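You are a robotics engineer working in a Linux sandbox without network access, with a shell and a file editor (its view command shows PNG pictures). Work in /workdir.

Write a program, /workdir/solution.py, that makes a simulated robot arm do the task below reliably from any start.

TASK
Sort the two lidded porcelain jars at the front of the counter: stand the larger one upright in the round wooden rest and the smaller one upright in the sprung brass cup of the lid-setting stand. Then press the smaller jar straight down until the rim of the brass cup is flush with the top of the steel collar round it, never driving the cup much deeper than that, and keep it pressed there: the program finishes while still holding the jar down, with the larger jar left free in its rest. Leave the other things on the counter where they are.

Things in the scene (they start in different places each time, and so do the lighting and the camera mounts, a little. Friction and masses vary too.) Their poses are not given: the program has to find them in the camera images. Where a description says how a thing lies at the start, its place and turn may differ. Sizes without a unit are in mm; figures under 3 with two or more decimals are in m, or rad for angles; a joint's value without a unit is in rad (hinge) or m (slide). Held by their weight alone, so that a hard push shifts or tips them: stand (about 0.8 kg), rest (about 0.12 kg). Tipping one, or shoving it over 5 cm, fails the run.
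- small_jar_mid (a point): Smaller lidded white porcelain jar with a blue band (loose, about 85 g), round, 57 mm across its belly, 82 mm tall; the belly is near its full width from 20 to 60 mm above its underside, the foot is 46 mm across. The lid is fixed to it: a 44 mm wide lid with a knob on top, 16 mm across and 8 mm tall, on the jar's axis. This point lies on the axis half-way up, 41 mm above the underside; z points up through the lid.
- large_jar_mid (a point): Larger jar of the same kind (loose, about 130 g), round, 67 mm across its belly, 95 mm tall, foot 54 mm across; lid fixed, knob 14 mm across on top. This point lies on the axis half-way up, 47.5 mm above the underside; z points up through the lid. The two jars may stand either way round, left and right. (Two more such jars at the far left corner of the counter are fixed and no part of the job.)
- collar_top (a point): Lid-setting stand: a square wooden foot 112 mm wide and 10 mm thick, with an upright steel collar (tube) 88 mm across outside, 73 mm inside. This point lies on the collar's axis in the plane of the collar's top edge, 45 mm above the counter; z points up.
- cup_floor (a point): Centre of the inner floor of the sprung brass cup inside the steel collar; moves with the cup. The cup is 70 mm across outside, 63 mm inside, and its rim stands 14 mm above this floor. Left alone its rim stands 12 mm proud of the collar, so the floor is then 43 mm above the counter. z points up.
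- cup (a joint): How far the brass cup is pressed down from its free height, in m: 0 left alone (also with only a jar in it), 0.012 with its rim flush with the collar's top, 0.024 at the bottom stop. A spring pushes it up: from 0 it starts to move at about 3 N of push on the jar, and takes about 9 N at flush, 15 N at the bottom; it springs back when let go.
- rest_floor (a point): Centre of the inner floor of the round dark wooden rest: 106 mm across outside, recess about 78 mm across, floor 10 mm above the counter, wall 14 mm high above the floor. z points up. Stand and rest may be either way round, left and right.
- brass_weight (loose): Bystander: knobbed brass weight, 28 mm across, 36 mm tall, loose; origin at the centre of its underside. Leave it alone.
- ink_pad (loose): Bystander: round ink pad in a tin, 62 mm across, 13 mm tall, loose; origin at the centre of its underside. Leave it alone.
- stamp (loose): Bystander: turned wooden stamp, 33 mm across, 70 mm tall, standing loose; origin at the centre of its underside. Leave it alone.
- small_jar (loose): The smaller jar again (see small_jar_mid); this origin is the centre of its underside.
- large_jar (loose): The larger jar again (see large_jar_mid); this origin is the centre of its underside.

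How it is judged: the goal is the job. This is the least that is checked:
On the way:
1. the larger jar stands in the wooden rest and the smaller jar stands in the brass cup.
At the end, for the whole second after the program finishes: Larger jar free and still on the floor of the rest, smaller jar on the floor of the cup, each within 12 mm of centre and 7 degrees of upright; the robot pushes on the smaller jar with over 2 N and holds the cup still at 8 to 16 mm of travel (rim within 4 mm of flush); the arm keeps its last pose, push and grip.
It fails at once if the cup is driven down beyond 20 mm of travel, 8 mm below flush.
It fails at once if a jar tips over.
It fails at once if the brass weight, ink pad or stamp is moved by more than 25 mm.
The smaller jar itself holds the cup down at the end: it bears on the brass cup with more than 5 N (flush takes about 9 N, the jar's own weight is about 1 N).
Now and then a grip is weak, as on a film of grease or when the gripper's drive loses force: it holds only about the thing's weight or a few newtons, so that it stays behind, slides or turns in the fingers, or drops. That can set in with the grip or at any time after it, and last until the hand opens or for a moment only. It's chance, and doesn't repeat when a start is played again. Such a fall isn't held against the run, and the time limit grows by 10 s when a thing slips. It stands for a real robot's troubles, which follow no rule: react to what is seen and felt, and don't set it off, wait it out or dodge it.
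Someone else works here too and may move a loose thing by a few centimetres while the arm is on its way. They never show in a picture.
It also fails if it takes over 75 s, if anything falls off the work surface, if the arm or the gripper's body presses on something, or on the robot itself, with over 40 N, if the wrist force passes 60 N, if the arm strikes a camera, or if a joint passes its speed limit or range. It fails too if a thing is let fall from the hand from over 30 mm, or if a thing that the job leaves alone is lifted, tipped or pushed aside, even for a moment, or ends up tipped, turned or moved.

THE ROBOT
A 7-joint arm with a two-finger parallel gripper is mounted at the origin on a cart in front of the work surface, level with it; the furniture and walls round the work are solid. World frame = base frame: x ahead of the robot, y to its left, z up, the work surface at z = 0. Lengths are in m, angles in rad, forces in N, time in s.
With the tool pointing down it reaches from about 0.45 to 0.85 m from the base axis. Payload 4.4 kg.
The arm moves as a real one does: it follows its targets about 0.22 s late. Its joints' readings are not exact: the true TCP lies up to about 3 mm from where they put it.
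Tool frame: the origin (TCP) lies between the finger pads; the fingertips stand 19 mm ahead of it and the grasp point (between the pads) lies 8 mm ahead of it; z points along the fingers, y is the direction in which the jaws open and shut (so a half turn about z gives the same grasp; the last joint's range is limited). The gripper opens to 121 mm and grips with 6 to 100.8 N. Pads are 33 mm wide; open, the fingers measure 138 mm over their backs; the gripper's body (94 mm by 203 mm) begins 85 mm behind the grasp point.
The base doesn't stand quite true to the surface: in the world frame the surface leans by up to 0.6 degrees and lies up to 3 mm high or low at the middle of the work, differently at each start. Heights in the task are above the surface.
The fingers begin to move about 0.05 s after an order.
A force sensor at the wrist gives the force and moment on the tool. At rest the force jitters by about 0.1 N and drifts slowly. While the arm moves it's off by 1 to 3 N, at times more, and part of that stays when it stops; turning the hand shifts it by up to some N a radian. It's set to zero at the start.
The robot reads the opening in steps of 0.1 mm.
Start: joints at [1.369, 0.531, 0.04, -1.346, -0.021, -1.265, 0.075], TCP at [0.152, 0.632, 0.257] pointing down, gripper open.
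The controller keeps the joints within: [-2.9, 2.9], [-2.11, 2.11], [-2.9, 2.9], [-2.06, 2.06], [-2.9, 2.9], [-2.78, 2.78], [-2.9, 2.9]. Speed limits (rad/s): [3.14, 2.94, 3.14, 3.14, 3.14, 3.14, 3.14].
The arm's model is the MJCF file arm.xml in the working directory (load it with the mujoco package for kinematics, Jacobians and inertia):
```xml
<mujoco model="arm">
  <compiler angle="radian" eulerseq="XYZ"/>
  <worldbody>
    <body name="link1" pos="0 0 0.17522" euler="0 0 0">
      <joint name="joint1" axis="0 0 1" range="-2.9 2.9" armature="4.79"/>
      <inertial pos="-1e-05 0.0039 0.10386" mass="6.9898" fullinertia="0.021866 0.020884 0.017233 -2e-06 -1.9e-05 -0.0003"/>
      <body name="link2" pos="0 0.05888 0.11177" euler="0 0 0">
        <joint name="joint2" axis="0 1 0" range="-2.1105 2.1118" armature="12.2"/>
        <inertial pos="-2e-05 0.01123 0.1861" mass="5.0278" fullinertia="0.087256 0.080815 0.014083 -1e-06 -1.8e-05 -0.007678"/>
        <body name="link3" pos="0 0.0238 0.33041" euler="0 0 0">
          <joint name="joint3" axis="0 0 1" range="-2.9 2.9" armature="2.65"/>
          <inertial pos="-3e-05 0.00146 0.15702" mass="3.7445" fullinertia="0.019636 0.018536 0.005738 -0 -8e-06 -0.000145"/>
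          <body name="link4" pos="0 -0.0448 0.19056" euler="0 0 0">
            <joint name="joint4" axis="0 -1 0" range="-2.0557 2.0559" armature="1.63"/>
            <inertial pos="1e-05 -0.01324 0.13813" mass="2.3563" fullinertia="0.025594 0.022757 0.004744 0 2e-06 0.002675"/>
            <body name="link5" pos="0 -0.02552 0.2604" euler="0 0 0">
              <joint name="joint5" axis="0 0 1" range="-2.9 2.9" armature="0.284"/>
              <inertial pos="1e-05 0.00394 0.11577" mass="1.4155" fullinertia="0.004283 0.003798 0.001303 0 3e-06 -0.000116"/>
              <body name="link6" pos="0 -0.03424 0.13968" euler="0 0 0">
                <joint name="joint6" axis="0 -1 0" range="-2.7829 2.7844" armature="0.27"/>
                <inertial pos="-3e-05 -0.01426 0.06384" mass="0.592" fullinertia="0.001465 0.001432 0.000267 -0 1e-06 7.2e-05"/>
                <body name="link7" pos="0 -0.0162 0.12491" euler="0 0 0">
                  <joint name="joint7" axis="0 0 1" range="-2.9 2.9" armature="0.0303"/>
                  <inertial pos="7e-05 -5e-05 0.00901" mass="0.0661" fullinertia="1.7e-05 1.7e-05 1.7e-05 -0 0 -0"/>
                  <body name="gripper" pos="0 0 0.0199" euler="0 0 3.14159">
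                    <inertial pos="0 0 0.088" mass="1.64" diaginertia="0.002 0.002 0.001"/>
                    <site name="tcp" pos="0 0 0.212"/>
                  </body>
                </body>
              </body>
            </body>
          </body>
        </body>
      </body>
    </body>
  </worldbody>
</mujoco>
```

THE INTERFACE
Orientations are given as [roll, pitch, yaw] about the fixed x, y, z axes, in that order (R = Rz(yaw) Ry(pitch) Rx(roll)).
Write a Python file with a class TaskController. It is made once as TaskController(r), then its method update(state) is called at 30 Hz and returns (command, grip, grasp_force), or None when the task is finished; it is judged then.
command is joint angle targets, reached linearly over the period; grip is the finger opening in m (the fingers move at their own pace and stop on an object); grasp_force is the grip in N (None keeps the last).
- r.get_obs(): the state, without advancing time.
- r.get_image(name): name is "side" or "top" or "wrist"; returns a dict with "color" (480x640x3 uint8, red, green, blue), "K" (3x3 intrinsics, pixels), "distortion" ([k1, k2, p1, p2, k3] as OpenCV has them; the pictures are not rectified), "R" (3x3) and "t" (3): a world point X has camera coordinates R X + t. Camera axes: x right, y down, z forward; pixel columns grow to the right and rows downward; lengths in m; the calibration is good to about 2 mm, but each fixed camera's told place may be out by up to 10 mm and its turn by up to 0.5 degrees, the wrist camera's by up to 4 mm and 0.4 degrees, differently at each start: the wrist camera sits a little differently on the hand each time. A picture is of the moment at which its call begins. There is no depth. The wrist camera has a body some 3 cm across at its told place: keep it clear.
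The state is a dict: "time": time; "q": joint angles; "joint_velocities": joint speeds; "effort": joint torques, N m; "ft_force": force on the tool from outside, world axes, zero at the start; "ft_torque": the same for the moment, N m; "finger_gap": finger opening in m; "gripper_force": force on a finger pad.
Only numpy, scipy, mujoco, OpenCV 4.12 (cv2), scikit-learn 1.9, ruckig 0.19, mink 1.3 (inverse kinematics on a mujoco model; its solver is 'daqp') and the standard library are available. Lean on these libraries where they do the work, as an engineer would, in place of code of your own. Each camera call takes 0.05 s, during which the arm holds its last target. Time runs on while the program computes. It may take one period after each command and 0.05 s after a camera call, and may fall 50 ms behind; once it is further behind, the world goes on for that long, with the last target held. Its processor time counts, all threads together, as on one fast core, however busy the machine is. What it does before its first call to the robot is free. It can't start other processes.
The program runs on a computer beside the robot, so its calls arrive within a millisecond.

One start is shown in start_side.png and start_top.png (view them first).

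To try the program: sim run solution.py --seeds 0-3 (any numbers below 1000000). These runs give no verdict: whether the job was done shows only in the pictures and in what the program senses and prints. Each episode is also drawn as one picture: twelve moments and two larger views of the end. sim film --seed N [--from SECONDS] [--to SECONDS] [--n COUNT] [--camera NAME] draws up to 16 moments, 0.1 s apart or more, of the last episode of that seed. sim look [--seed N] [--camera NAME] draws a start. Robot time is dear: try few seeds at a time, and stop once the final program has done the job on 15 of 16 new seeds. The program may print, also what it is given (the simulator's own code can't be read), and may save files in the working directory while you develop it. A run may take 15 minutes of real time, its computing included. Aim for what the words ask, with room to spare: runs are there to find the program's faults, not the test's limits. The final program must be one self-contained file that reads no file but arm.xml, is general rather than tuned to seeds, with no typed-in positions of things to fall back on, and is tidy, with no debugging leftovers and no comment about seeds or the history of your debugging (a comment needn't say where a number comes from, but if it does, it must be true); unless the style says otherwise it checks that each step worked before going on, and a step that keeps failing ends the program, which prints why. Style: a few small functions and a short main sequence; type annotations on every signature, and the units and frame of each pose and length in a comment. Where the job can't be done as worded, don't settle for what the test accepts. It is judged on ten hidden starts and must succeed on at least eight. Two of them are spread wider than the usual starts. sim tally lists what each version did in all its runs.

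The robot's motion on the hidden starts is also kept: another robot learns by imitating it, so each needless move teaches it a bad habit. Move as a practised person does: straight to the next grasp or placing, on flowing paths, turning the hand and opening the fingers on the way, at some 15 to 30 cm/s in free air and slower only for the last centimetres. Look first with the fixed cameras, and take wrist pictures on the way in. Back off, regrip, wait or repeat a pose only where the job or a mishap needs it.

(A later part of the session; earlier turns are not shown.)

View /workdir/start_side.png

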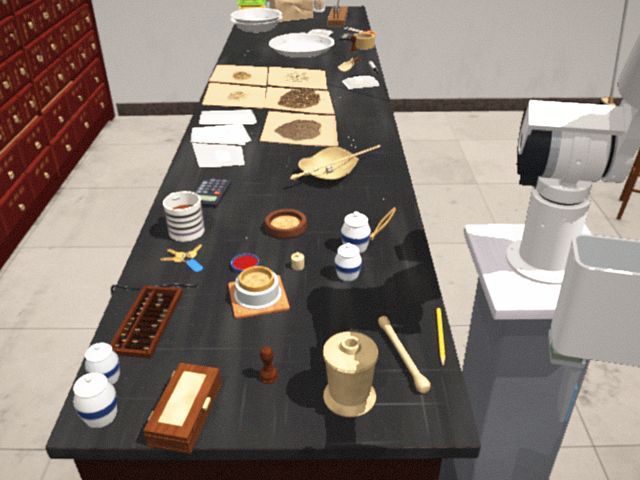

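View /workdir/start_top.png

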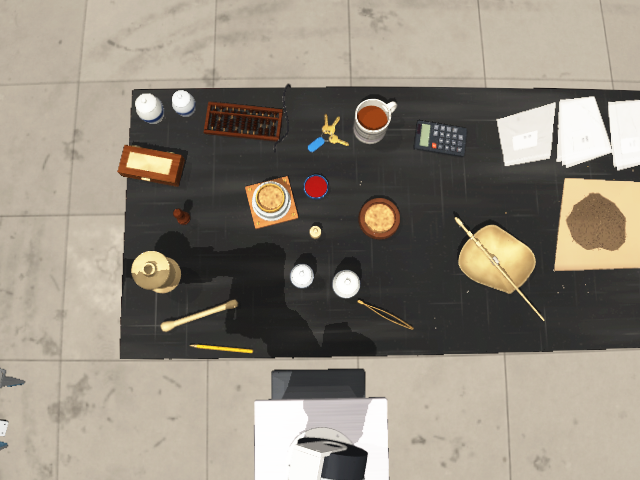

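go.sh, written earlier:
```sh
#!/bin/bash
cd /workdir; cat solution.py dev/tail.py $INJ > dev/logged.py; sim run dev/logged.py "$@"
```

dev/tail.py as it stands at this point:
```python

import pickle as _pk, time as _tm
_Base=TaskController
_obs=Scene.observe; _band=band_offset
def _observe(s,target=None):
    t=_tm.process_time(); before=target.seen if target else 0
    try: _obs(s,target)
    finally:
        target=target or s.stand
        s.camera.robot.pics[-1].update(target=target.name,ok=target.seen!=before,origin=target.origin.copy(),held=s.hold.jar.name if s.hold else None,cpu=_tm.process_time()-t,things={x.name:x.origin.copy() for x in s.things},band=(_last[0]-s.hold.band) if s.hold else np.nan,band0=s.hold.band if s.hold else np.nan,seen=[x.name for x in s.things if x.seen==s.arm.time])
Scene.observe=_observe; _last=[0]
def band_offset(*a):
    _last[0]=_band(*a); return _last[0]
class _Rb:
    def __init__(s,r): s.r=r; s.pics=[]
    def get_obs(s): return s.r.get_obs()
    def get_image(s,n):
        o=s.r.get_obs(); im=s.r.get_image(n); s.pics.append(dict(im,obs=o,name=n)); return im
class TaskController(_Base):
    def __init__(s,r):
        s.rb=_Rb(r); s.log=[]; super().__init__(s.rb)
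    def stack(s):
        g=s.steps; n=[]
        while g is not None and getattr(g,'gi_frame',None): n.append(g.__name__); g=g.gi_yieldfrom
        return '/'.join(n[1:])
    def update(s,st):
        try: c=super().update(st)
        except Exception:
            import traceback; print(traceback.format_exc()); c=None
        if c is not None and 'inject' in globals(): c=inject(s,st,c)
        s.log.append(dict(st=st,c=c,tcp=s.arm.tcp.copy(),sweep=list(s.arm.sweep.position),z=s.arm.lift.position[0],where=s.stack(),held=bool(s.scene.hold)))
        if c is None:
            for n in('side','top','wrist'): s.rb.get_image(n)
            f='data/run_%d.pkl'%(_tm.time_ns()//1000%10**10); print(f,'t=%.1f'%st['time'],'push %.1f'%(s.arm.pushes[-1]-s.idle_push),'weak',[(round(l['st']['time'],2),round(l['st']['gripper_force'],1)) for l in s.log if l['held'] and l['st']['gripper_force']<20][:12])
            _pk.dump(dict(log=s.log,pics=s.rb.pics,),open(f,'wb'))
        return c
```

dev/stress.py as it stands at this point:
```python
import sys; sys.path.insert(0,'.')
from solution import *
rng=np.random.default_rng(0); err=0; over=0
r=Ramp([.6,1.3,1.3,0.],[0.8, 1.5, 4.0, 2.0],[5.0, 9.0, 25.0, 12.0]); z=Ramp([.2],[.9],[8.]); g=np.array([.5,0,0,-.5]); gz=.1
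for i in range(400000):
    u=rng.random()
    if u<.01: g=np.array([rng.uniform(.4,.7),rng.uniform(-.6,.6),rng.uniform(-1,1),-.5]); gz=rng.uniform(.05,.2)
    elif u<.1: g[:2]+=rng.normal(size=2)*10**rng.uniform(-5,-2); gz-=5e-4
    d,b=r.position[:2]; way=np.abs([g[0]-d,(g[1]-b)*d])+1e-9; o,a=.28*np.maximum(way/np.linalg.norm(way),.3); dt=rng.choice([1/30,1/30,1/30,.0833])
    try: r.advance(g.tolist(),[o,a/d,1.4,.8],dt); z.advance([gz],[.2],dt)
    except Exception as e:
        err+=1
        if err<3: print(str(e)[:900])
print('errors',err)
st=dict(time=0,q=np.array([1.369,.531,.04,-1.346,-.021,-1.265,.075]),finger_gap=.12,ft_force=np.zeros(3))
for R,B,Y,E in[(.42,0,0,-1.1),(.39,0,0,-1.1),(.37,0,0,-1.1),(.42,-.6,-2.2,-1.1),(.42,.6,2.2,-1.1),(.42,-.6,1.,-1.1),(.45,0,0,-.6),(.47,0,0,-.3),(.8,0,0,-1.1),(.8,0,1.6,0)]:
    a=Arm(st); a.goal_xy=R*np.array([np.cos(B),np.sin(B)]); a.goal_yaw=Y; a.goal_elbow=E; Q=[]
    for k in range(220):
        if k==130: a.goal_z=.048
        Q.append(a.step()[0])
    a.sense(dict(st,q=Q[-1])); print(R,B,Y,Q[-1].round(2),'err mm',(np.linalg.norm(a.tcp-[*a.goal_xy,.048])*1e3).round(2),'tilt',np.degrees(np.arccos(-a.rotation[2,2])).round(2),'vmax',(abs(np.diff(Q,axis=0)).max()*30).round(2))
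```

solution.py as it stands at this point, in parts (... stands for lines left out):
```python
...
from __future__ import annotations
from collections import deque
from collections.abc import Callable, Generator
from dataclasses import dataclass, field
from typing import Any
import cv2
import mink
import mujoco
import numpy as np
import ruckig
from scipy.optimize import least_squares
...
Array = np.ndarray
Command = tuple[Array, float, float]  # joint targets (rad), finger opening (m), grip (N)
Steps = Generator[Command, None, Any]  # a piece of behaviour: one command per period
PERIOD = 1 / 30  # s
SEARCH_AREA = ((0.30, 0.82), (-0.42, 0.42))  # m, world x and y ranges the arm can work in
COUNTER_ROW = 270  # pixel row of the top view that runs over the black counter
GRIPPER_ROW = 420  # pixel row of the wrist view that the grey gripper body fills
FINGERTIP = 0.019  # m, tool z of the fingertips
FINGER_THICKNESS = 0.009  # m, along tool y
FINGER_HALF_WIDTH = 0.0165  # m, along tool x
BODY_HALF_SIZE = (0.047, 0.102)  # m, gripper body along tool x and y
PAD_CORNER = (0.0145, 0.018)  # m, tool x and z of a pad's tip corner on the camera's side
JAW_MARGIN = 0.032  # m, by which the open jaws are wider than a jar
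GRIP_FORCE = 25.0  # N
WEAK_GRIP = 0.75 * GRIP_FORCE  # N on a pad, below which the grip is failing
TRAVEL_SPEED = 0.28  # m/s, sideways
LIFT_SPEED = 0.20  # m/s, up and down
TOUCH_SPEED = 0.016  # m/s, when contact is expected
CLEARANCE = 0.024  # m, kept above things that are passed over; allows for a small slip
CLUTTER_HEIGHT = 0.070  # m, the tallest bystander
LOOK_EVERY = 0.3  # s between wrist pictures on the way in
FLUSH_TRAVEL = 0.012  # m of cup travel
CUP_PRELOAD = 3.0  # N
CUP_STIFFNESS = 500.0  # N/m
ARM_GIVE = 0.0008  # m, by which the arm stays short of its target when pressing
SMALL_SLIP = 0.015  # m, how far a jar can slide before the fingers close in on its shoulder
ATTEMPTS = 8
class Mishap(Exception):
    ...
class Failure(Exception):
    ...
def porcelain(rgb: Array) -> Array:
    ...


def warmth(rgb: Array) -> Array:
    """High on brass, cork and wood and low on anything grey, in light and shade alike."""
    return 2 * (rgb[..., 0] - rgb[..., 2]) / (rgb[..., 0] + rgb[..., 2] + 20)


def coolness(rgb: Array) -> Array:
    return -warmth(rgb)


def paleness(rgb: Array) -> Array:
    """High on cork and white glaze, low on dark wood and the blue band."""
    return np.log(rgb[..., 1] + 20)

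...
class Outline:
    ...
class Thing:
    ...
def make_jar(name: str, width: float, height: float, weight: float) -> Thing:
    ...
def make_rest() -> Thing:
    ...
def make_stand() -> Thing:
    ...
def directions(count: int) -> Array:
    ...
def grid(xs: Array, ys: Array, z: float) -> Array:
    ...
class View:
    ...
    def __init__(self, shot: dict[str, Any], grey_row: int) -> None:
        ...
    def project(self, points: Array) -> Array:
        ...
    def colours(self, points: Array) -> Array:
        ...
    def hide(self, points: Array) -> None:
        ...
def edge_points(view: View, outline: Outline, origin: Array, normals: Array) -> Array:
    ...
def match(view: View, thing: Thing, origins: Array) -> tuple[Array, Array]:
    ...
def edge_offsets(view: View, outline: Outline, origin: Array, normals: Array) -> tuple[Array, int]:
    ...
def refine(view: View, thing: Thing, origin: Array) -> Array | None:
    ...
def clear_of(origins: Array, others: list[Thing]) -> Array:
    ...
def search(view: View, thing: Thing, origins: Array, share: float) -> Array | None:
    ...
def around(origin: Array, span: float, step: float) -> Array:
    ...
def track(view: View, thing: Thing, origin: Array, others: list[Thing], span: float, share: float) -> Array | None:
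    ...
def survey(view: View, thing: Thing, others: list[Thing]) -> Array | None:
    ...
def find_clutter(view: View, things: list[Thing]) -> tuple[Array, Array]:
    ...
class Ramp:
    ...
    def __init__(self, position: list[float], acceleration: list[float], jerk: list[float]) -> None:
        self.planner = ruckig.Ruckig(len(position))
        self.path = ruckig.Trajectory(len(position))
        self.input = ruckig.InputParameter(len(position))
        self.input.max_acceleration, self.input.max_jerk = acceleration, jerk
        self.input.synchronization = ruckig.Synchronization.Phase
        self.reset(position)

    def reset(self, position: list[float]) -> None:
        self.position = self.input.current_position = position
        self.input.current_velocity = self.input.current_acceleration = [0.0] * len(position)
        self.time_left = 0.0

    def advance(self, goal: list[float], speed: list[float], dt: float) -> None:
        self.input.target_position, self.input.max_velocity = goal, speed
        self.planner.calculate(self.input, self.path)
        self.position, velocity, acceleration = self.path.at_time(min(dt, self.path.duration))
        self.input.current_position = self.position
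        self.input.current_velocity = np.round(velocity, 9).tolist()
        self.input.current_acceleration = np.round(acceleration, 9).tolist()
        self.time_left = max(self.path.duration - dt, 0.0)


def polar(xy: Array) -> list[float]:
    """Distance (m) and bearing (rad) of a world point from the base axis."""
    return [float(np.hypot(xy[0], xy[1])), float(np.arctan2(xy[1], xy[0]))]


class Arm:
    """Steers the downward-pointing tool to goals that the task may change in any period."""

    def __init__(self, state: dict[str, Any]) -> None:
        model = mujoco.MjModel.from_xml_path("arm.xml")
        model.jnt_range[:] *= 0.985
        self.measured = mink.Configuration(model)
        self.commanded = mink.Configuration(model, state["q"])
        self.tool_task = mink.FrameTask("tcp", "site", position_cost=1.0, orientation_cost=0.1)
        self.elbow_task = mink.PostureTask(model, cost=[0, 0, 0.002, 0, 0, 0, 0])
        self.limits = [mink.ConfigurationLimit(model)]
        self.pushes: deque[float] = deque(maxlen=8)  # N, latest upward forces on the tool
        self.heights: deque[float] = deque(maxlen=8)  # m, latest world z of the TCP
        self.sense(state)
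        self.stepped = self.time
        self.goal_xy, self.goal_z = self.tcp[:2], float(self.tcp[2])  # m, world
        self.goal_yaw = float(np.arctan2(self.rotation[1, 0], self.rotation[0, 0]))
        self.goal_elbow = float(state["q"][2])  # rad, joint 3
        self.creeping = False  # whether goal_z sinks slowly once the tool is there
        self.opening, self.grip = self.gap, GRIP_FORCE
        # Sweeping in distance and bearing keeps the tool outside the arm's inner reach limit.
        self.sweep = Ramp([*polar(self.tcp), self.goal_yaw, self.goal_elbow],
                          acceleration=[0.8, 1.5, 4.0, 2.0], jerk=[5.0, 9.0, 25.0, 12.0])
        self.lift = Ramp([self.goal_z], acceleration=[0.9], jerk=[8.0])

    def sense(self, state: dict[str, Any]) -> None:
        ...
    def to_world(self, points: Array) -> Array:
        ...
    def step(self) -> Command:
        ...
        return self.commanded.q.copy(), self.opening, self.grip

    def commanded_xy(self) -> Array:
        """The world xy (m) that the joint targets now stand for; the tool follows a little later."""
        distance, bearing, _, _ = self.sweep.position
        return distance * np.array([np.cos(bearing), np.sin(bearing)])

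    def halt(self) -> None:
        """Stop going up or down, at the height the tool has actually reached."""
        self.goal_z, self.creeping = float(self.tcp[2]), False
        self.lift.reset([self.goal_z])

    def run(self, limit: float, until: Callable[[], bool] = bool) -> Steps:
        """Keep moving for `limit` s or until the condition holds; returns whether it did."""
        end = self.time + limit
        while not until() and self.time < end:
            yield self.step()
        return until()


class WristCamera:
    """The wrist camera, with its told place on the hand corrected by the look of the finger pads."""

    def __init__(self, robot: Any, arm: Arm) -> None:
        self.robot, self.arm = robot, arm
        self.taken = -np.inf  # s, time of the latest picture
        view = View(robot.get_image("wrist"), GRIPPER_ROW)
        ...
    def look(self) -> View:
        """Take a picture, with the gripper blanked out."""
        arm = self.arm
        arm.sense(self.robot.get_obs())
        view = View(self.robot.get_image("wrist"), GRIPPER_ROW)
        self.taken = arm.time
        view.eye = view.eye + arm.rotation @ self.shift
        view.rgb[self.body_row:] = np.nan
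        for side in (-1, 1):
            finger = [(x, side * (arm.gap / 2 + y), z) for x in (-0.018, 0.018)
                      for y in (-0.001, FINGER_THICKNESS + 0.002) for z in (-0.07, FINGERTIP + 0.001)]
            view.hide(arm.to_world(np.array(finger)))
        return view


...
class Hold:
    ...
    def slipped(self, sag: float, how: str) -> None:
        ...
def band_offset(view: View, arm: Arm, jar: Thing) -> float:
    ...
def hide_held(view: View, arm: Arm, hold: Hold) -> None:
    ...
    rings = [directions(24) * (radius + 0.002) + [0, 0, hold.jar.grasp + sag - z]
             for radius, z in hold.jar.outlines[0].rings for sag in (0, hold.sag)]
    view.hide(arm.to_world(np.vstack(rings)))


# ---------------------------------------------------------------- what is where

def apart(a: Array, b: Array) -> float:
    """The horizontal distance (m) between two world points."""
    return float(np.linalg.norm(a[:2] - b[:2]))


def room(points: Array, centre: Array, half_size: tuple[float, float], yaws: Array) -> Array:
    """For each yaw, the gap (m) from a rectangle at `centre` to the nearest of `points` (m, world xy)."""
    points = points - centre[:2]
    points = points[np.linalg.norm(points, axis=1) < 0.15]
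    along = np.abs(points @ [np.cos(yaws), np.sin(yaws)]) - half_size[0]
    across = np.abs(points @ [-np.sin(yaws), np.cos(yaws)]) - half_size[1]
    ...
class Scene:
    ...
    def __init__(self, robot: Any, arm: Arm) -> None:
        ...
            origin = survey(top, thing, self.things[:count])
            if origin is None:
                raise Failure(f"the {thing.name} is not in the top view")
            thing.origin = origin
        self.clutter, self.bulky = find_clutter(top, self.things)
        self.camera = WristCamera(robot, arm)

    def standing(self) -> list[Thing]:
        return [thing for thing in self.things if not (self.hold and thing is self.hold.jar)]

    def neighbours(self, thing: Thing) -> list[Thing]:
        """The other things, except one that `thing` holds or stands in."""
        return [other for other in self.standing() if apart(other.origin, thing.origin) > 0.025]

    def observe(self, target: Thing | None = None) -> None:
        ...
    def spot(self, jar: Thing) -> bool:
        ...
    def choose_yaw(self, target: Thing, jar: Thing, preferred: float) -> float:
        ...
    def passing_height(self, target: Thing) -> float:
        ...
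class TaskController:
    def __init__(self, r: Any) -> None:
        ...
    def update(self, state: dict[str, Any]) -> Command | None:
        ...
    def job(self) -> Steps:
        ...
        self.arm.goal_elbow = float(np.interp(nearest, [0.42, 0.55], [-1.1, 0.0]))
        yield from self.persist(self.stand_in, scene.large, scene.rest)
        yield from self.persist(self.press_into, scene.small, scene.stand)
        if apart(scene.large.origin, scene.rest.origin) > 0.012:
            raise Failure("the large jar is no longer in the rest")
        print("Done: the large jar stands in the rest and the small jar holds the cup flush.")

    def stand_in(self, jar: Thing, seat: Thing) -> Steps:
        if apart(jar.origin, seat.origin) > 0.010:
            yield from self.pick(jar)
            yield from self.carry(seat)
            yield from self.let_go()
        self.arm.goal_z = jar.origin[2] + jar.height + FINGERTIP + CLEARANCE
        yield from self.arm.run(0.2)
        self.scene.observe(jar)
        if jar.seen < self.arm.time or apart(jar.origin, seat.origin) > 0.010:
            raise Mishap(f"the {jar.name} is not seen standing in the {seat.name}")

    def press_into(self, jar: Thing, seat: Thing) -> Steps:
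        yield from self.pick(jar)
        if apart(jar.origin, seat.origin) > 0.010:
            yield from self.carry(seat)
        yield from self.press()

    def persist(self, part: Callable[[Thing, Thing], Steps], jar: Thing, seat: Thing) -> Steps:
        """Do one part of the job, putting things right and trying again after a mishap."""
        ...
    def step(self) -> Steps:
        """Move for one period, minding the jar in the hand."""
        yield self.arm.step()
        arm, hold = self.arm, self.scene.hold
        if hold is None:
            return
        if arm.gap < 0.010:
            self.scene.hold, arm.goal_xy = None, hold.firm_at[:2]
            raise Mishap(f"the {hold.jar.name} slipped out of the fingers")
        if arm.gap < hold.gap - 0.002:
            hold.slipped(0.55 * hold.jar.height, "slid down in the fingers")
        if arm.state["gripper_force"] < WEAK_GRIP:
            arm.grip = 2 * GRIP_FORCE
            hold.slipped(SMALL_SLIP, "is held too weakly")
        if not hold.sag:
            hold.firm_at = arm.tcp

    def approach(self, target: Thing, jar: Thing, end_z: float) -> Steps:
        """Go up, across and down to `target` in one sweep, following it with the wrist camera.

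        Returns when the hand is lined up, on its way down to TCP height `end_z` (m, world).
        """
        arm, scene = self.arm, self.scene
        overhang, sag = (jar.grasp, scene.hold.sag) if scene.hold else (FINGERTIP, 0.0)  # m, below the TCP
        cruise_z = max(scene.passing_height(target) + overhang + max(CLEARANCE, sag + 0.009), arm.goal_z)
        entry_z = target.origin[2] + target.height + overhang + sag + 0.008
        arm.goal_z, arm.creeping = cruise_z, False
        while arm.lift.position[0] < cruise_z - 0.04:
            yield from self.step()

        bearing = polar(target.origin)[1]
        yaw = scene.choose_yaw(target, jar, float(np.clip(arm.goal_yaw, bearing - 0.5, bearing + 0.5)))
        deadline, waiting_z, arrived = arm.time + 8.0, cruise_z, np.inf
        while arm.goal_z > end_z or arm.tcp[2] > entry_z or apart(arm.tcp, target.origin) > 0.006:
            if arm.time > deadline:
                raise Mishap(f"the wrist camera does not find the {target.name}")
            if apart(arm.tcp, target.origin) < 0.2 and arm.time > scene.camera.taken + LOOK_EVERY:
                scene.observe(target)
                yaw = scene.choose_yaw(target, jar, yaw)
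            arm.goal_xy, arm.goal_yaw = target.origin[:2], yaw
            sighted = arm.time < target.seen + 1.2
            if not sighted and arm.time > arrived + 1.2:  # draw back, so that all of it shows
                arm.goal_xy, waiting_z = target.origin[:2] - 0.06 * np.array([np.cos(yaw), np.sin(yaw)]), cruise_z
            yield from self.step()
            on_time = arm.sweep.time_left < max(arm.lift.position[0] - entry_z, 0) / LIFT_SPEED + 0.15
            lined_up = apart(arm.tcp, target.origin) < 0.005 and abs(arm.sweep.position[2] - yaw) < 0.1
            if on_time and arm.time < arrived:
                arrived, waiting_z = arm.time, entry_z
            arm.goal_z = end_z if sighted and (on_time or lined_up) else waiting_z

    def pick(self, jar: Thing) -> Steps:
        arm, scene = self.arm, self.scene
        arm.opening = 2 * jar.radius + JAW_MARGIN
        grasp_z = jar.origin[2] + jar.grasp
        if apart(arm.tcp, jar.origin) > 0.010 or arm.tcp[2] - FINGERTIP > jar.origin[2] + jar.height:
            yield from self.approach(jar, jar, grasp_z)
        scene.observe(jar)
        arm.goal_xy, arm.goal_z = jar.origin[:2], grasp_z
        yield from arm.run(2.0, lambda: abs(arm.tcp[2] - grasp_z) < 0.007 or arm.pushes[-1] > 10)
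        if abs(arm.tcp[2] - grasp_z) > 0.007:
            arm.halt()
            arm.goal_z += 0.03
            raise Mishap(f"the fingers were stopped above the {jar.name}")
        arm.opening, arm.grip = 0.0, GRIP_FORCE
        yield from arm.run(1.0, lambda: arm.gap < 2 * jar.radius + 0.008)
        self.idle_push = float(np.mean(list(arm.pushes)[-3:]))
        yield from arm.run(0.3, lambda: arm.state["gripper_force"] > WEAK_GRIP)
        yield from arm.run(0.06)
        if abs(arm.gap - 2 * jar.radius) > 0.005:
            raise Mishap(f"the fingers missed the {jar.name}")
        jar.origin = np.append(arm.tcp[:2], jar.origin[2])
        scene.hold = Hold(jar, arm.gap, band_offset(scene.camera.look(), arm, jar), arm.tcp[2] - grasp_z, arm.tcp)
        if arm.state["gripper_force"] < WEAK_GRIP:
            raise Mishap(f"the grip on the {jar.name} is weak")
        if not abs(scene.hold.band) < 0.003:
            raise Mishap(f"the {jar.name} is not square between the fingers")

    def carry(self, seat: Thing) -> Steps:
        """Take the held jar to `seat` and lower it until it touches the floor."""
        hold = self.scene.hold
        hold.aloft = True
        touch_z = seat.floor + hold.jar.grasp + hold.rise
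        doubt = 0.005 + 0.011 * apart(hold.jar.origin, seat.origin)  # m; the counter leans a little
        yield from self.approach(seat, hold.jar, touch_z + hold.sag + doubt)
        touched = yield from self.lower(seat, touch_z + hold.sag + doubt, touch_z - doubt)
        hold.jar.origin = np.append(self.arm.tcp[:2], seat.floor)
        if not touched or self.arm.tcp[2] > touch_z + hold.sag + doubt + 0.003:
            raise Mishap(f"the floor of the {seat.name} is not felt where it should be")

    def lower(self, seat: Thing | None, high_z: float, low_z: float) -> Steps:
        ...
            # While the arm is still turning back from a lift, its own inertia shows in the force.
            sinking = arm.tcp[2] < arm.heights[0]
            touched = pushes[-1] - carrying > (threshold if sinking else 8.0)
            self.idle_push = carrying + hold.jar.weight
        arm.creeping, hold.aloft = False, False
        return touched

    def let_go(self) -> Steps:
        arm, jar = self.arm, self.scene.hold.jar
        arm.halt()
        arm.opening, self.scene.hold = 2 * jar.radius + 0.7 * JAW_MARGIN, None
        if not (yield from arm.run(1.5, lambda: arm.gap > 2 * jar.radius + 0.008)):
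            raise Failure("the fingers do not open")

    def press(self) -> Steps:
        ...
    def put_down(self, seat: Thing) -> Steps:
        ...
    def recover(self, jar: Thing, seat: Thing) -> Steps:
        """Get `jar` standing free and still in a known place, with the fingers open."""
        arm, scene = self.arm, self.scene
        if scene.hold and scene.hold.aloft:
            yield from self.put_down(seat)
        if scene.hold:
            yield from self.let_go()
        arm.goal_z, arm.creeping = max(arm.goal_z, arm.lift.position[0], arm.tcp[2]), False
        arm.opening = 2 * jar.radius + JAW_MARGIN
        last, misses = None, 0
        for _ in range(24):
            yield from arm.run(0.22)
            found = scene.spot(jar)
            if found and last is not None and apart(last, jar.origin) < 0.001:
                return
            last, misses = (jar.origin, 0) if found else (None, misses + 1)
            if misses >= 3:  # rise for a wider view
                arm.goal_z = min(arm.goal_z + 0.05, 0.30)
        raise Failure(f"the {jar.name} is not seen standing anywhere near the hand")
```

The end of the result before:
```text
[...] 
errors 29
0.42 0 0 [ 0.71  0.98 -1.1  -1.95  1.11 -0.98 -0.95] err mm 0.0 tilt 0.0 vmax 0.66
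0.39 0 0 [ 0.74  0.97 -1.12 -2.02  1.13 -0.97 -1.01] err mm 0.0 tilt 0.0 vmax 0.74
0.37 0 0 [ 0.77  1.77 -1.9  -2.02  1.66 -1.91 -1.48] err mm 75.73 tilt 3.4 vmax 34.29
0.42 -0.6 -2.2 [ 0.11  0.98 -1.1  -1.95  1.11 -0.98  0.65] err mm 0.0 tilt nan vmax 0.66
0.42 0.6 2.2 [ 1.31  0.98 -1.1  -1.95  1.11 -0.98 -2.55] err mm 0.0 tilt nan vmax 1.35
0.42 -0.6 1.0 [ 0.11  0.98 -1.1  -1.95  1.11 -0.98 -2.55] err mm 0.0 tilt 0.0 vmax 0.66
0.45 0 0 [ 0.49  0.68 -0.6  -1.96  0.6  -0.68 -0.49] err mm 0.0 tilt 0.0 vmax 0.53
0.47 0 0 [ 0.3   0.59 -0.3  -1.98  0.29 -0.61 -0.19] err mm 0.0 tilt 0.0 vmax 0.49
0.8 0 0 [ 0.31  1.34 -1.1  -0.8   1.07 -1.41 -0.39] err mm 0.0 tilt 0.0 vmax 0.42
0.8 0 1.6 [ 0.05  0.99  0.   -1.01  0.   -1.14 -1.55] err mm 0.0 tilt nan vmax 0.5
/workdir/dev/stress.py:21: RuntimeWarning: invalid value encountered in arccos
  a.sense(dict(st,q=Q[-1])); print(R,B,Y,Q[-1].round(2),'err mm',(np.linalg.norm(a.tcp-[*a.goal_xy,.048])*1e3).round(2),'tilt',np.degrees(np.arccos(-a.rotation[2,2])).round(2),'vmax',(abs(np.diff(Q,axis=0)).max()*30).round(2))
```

```bash
cd /workdir; python - <<'E'
s=open('solution.py').read()
def rep(a,b):
    global s
    assert s.count(a)==1,a
    s=s.replace(a,b)
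def between(a,b,new):
    global s
    i=s.index(a); j=s.index(b,i) if b else len(s)
    s=s[:i]+new+s[j:]
rep("""        self.input.synchronization = ruckig.Synchronization.Phase
""","")
rep("""        self.planner.calculate(self.input, self.path)
""","""        # Ruckig now and then cannot synchronise the coordinates; failing all else, the last plan runs on.
        for self.input.synchronization in (ruckig.Synchronization.Phase, ruckig.Synchronization.No):
            with suppress(ruckig.RuckigError):
                self.planner.calculate(self.input, self.path)
                break
""".replace("; failing all else, the last plan runs on","; then each moves at its own pace"))
between("        # Ruckig now and then","        self.position, velocity",'''        try:
            self.input.synchronization = ruckig.Synchronization.Phase
            self.planner.calculate(self.input, self.path)
        except ruckig.RuckigError:  # no synchronised plan was found: let each coordinate go its own way
            self.input.synchronization = ruckig.Synchronization.No
            self.planner.calculate(self.input, self.path)
''')
rep("""        model.jnt_range[:] *= 0.985
""","""        model.jnt_range[:] *= 0.985
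        model.jnt_range[2] = (-1.25, 1.25)  # swinging the elbow further gains no reach
""")
rep("orientation_cost=0.1","orientation_cost=0.05")
rep("""    def reset(self, position: list[float]) -> None:
""","""    def reset(self, position: list[float]) -> None:
        \"\"\"Stand still at `position`.\"\"\"
""")
rep("""dt: float) -> None:
        self.input.target""","""dt: float) -> None:
        \"\"\"Move for `dt` s towards `goal`, each coordinate at no more than its `speed`.\"\"\"
        self.input.target""")
between("    def approach(","    def pick(",'''    def rise(self, target: Thing) -> Generator[Command, None, float]:
        """Start up to the height at which to travel to `target`; returns once it is safe to set off.

        The result is the TCP height (m, world) just above `target`, below which to be lined up.
        """
        arm, hold = self.arm, self.scene.hold
        overhang, sag = (hold.jar.grasp, hold.sag) if hold else (FINGERTIP, 0.0)  # m, below the TCP
        cruise_z = self.scene.passing_height(target) + overhang + max(CLEARANCE, sag + 0.009)
        arm.goal_z, arm.creeping = max(cruise_z, arm.goal_z), False
        while arm.lift.position[0] < cruise_z - 0.04:
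            yield from self.step()
        return target.origin[2] + target.height + overhang + sag + 0.008

    def approach(self, target: Thing, jar: Thing, end_z: float) -> Steps:
        """Go up, across and down to `target` in one sweep, following it with the wrist camera.

        Returns when the hand is lined up, on its way down to TCP height `end_z` (m, world).
        """
        arm, scene = self.arm, self.scene
        entry_z = yield from self.rise(target)
        cruise_z = waiting_z = arm.goal_z
        bearing = polar(target.origin)[1]  # rad; the camera is to look roughly away from the base
        arm.goal_yaw = scene.choose_yaw(target, jar, float(np.clip(arm.goal_yaw, bearing - 0.5, bearing + 0.5)))
        deadline, arrived = arm.time + 8.0, np.inf
        while arm.goal_z > end_z or arm.tcp[2] > entry_z or apart(arm.tcp, target.origin) > 0.006:
            if arm.time > deadline:
                raise Mishap(f"the wrist camera does not find the {target.name}")
            if apart(arm.tcp, target.origin) < 0.2 and arm.time > scene.camera.taken + LOOK_EVERY:
                scene.observe(target)
                arm.goal_yaw = scene.choose_yaw(target, jar, arm.goal_yaw)
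            arm.goal_xy, sighted = target.origin[:2], arm.time < target.seen + 1.2
            if not sighted and arm.time > arrived + 1.2:  # draw back, so that all of it shows
                arm.goal_xy, waiting_z = target.origin[:2] - 0.06 * arm.rotation[:2, 0], cruise_z
            yield from self.step()
            on_time = arm.sweep.time_left < max(arm.lift.position[0] - entry_z, 0) / LIFT_SPEED + 0.15
            if on_time and arm.time < arrived:
                arrived, waiting_z = arm.time, entry_z
            arm.goal_z = end_z if sighted and (on_time or arm.lined_up(target.origin)) else waiting_z

''')
rep("""    def halt(self)""","""    def lined_up(self, point: Array) -> bool:
        \"\"\"Whether the joint targets have the tool above `point` (m, world) and done turning.\"\"\"
        return apart(self.commanded_xy(), point) < 0.004 and abs(self.sweep.position[2] - self.goal_yaw) < 0.1

    def halt(self)""")
ap='''def apart(a: Array, b: Array) -> float:
    """The horizontal distance (m) between two world points."""
    return float(np.linalg.norm(a[:2] - b[:2]))


'''
rep(ap,"")
rep("class Arm:",ap+"class Arm:")
rep("""        yield from self.approach(seat, hold.jar, touch_z + hold.sag + doubt)
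""","""        if not self.arm.lined_up(seat.origin):
            yield from self.approach(seat, hold.jar, touch_z + hold.sag + doubt)
""")
rep("""    def pick(self, jar: Thing) -> Steps:
""","""    def pick(self, jar: Thing) -> Steps:
        \"\"\"Bring the open fingers down beside the jar's belly and grip it.\"\"\"
""")
rep("""stopped above the {jar.name}")
""","""stopped above the {jar.name}")
        yield from self.grip(jar, grasp_z)

    def grip(self, jar: Thing, grasp_z: float) -> Steps:
        \"\"\"Close the fingers, with the TCP settling at `grasp_z` (m, world), and check the hold.\"\"\"
        arm, scene = self.arm, self.scene
""")
rep("""    def let_go(self) -> Steps:
""","""    def let_go(self) -> Steps:
        \"\"\"Stop, and open the fingers just enough to leave the jar free.\"\"\"
""")
rep("""    def stand_in(self, jar: Thing, seat: Thing) -> Steps:
""","""    def stand_in(self, jar: Thing, seat: Thing) -> Steps:
        \"\"\"Leave `jar` free in `seat`, and check it there as the hand starts to rise.\"\"\"
""")
rep("""    def press_into(self, jar: Thing, seat: Thing) -> Steps:
""","""    def press_into(self, jar: Thing, seat: Thing) -> Steps:
        \"\"\"Stand `jar` in the sprung cup of `seat` and, in the same grip, press it down to flush.\"\"\"
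""")
rep("""        arm.opening = 2 * jar.radius + JAW_MARGIN
        last, misses = None, 0
""","""        arm.opening = 2 * jar.radius + JAW_MARGIN
        yield from self.find_again(jar)

    def find_again(self, jar: Thing) -> Steps:
        \"\"\"Watch until `jar` is seen standing in the same place twice running.\"\"\"
        arm, last, misses = self.arm, None, 0
""")
rep("found = scene.spot(jar)","found = self.scene.spot(jar)")
rep("""        \"\"\"Get `jar` standing free and still in a known place, with the fingers open.\"\"\"
""","""        \"\"\"Get `jar` standing free in a known place, with the fingers open.\"\"\"
""")
rep("""        if arm.gap < 0.010:
            self.scene.hold""","""        if arm.gap < 0.010:
            self.scene.hold""")
rep("""def coolness(rgb: Array) -> Array:
""","""def coolness(rgb: Array) -> Array:
    \"\"\"High on steel and on the blue finger pads, low on brass and wood.\"\"\"
""")
rep("""    def standing(self) -> list[Thing]:
""","""    def standing(self) -> list[Thing]:
        \"\"\"The things that are not in the hand.\"\"\"
""")
between("class WristCamera:","    def look(",'''def pad_offset(view: View, arm: Arm) -> tuple[Array, int]:
    """Where the wrist camera sits off its told place (m, tool frame), judged by the finger pads.

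    Also returns the pixel row at which the gripper's body begins to hide the view.
    """
    blue = (coolness(cv2.GaussianBlur(view.rgb, (3, 3), 0)) > 0.22).astype(np.uint8)
    count, labels, stats, _ = cv2.connectedComponentsWithStats(cv2.morphologyEx(blue, cv2.MORPH_CLOSE, np.ones((3, 3))))
    if count < 3:
        raise Failure("the wrist camera does not show the finger pads")
    left, top, _, height, area = stats.T
    pads = sorted(1 + np.argsort(-area[1:])[:2], key=left.__getitem__)
    slopes, misses = [], []
    for pad, side in zip(pads, (-1, 1)):
        inner = [side * (side * np.flatnonzero(row)).min() for row in labels[top[pad] + 2:top[pad] + 8] == pad]
        corner = arm.to_world(np.array([PAD_CORNER[0], side * arm.gap / 2, PAD_CORNER[1]]))
        pixel = view.project(corner)
        misses.append([np.mean(inner) - side / 2, top[pad] - 0.5] - pixel)
        slopes.append((view.project(corner - 0.001 * arm.rotation.T) - pixel).T / 0.001)
    offset = np.linalg.lstsq(np.vstack(slopes), np.concatenate(misses), rcond=None)[0]
    if np.linalg.norm(offset) > 0.012:
        raise Failure("the finger pads are not where the wrist camera should see them")
    return offset, int((top + height)[pads].min()) - 3


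class WristCamera:
    """The wrist camera, with its told place on the hand corrected."""

    def __init__(self, robot: Any, arm: Arm) -> None:
        self.robot, self.arm = robot, arm
        self.taken = -np.inf  # s, time of the latest picture
        self.offset, self.body_row = pad_offset(View(robot.get_image("wrist"), GRIPPER_ROW), arm)

''')
rep("arm.rotation @ self.shift","arm.rotation @ self.offset")
open('solution.py','w').write(s)
t=open('dev/tail.py').read()
t=t.replace("        try: c=super().update(st)","        if 'mask' in globals(): st=mask(s,st)\n        try: c=super().update(st)")
t=t.replace("def get_obs(s): return s.r.get_obs()","def get_obs(s): return mask(s,s.r.get_obs()) if 'mask' in globals() else s.r.get_obs()")
open('dev/tail.py','w').write(t)
E
sed -i 's/np.arccos(-a.rotation\[2,2\])/np.arccos(min(1,-a.rotation[2,2]))/; s/(.37,0,0,-1.1),/(.37,0,0,-1.1),(.34,0,0,-1.1),(.42,0,0,-.3),/' dev/stress.py; python dev/stress.py
cat > dev/inj_grease.py <<'E'

_S={}
def mask(s,st):
    return dict(st,gripper_force=25.) if _S.get('on') else st
def inject(s,st,c):
    h=s.scene.hold; w=s.stack()
    if 'k' not in _S:
        import os,glob
        _S['k']=int(abs(s.scene.large.origin[1])*500+.5)%3; print('mode',['large stays','small stays','press slip'][_S['k']])
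    k=_S['k']
    if h and 't' not in _S and ((k<2 and h.aloft and h.jar.name==['large jar','small jar'][k]) or (k==2 and w.endswith('press/step') and s.arm.pushes[-1]>5)):
        _S.update(t=st['time'],gap=h.gap,on=True)
    if _S.get('on'):
        if c[1]>0: _S['on']=False
        elif k==2 or st['time']<_S['t']+.62: return c[0],_S['gap']+.0015,c[2]
    return c
E
mv data/run_* old/; INJ=dev/inj_grease.py dev/go.sh --seeds 21-25 | grep -v drawn | cut -c1-200
```

```text
errors 0
0.42 0 0 [ 0.71  0.98 -1.1  -1.95  1.11 -0.98 -0.95] err mm 0.0 tilt 0.0 vmax 0.66
0.39 0 0 [ 0.74  0.97 -1.12 -2.02  1.13 -0.96 -1.  ] err mm 0.0 tilt 0.02 vmax 0.74
0.37 0 0 [ 0.76  1.1  -1.25 -2.02  1.2  -1.12 -1.09] err mm 0.36 tilt 2.7 vmax 2.11
0.34 0 0 [ 0.75  1.12 -1.25 -2.02  1.14 -1.18 -1.07] err mm 1.09 tilt 7.85 vmax 2.86
0.42 0 0 [ 0.53  0.67 -0.64 -2.02  0.65 -0.66 -0.55] err mm 0.02 tilt 0.12 vmax 1.04
0.42 -0.6 -2.2 [ 0.11  0.98 -1.1  -1.95  1.11 -0.98  0.65] err mm 0.0 tilt 0.0 vmax 0.66
0.42 0.6 2.2 [ 1.31  0.98 -1.1  -1.95  1.11 -0.98 -2.55] err mm 0.0 tilt 0.0 vmax 1.35
0.42 -0.6 1.0 [ 0.11  0.98 -1.1  -1.95  1.11 -0.98 -2.55] err mm 0.0 tilt 0.0 vmax 0.66
0.45 0 0 [ 0.49  0.68 -0.6  -1.96  0.6  -0.68 -0.49] err mm 0.0 tilt 0.0 vmax 0.53
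0.47 0 0 [ 0.3   0.59 -0.3  -1.98  0.29 -0.61 -0.19] err mm 0.0 tilt 0.0 vmax 0.49
0.8 0 0 [ 0.31  1.34 -1.1  -0.8   1.07 -1.41 -0.39] err mm 0.0 tilt 0.0 vmax 0.42
0.8 0 1.6 [ 0.05  0.99  0.   -1.01  0.   -1.14 -1.55] err mm 0.0 tilt 0.0 vmax 0.5
seed 21: ran (19.42 s, 0.07 s of it while the program computed)
  peaks (forces smoothed over 0.04 s; joint_speed as a share of its limit): {'wrist_N': 14.97, 'joint_speed': 0.2}
  printed:
    mode small stays
    4.6 s: the large jar is held too weakly.
    11.9 s: the small jar shifted in the fingers.
    12.2 s: the small jar slid down in the fingers.
    12.5 s: the small jar slipped out of the fingers.
    Done: the large jar stands in the rest and the small jar holds the cup flush.
    data/run_4582202532.pkl t=17.9 push 8.8 weak []
seed 22: ran (17.62 s, 0.07 s of it while the program computed)
  peaks (forces smoothed over 0.04 s; joint_speed as a share of its limit): {'wrist_N': 14.25, 'joint_speed': 0.31}
  printed:
    mode press slip
    13.6 s: the cup does not push back as it should.
    Done: the large jar stands in the rest and the small jar holds the cup flush.
    data/run_4586460250.pkl t=16.1 push 8.7 weak []
seed 23: ran (22.03 s, 0.08 s of it while the program computed)
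  peaks (forces smoothed over 0.04 s; joint_speed as a share of its limit): {'wrist_N': 17.91, 'joint_speed': 0.18}; upsets: ['large_jar was moved 27 mm at 2.4 s']
  printed:
    mode press slip
    14.4 s: the cup does not push back as it should.
    Stopped: the small jar is not seen standing anywhere near the hand.
    data/run_4595933752.pkl t=20.5 push -0.0 weak []
seed 24: ran (20.63 s, 0.13 s of it while the program computed)
  peaks (forces smoothed over 0.04 s; joint_speed as a share of its limit): {'wrist_N': 12.16, 'joint_speed': 0.26}; upsets: ['large_jar was moved 35 mm at 3.6 s']
  printed:
    mode press slip
    16.5 s: the cup does not push back as it should.
    Done: the large jar stands in the rest and the small jar holds the cup flush.
    data/run_4588440708.pkl t=19.1 push 8.8 weak []
seed 25: ran (19.22 s, 0.1 s of it while the program computed)
  peaks (forces smoothed over 0.04 s; joint_speed as a share of its limit): {'wrist_N': 14.24, 'joint_speed': 0.22}
  printed:
    mode press slip
    7.3 s: the large jar is held too weakly.
    15.2 s: the cup does not push back as it should.
    Done: the large jar stands in the rest and the small jar holds the cup flush.
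    data/run_4643259299.pkl t=17.7 push 9.0 weak [(7.35, 15.3)]
5 run
```

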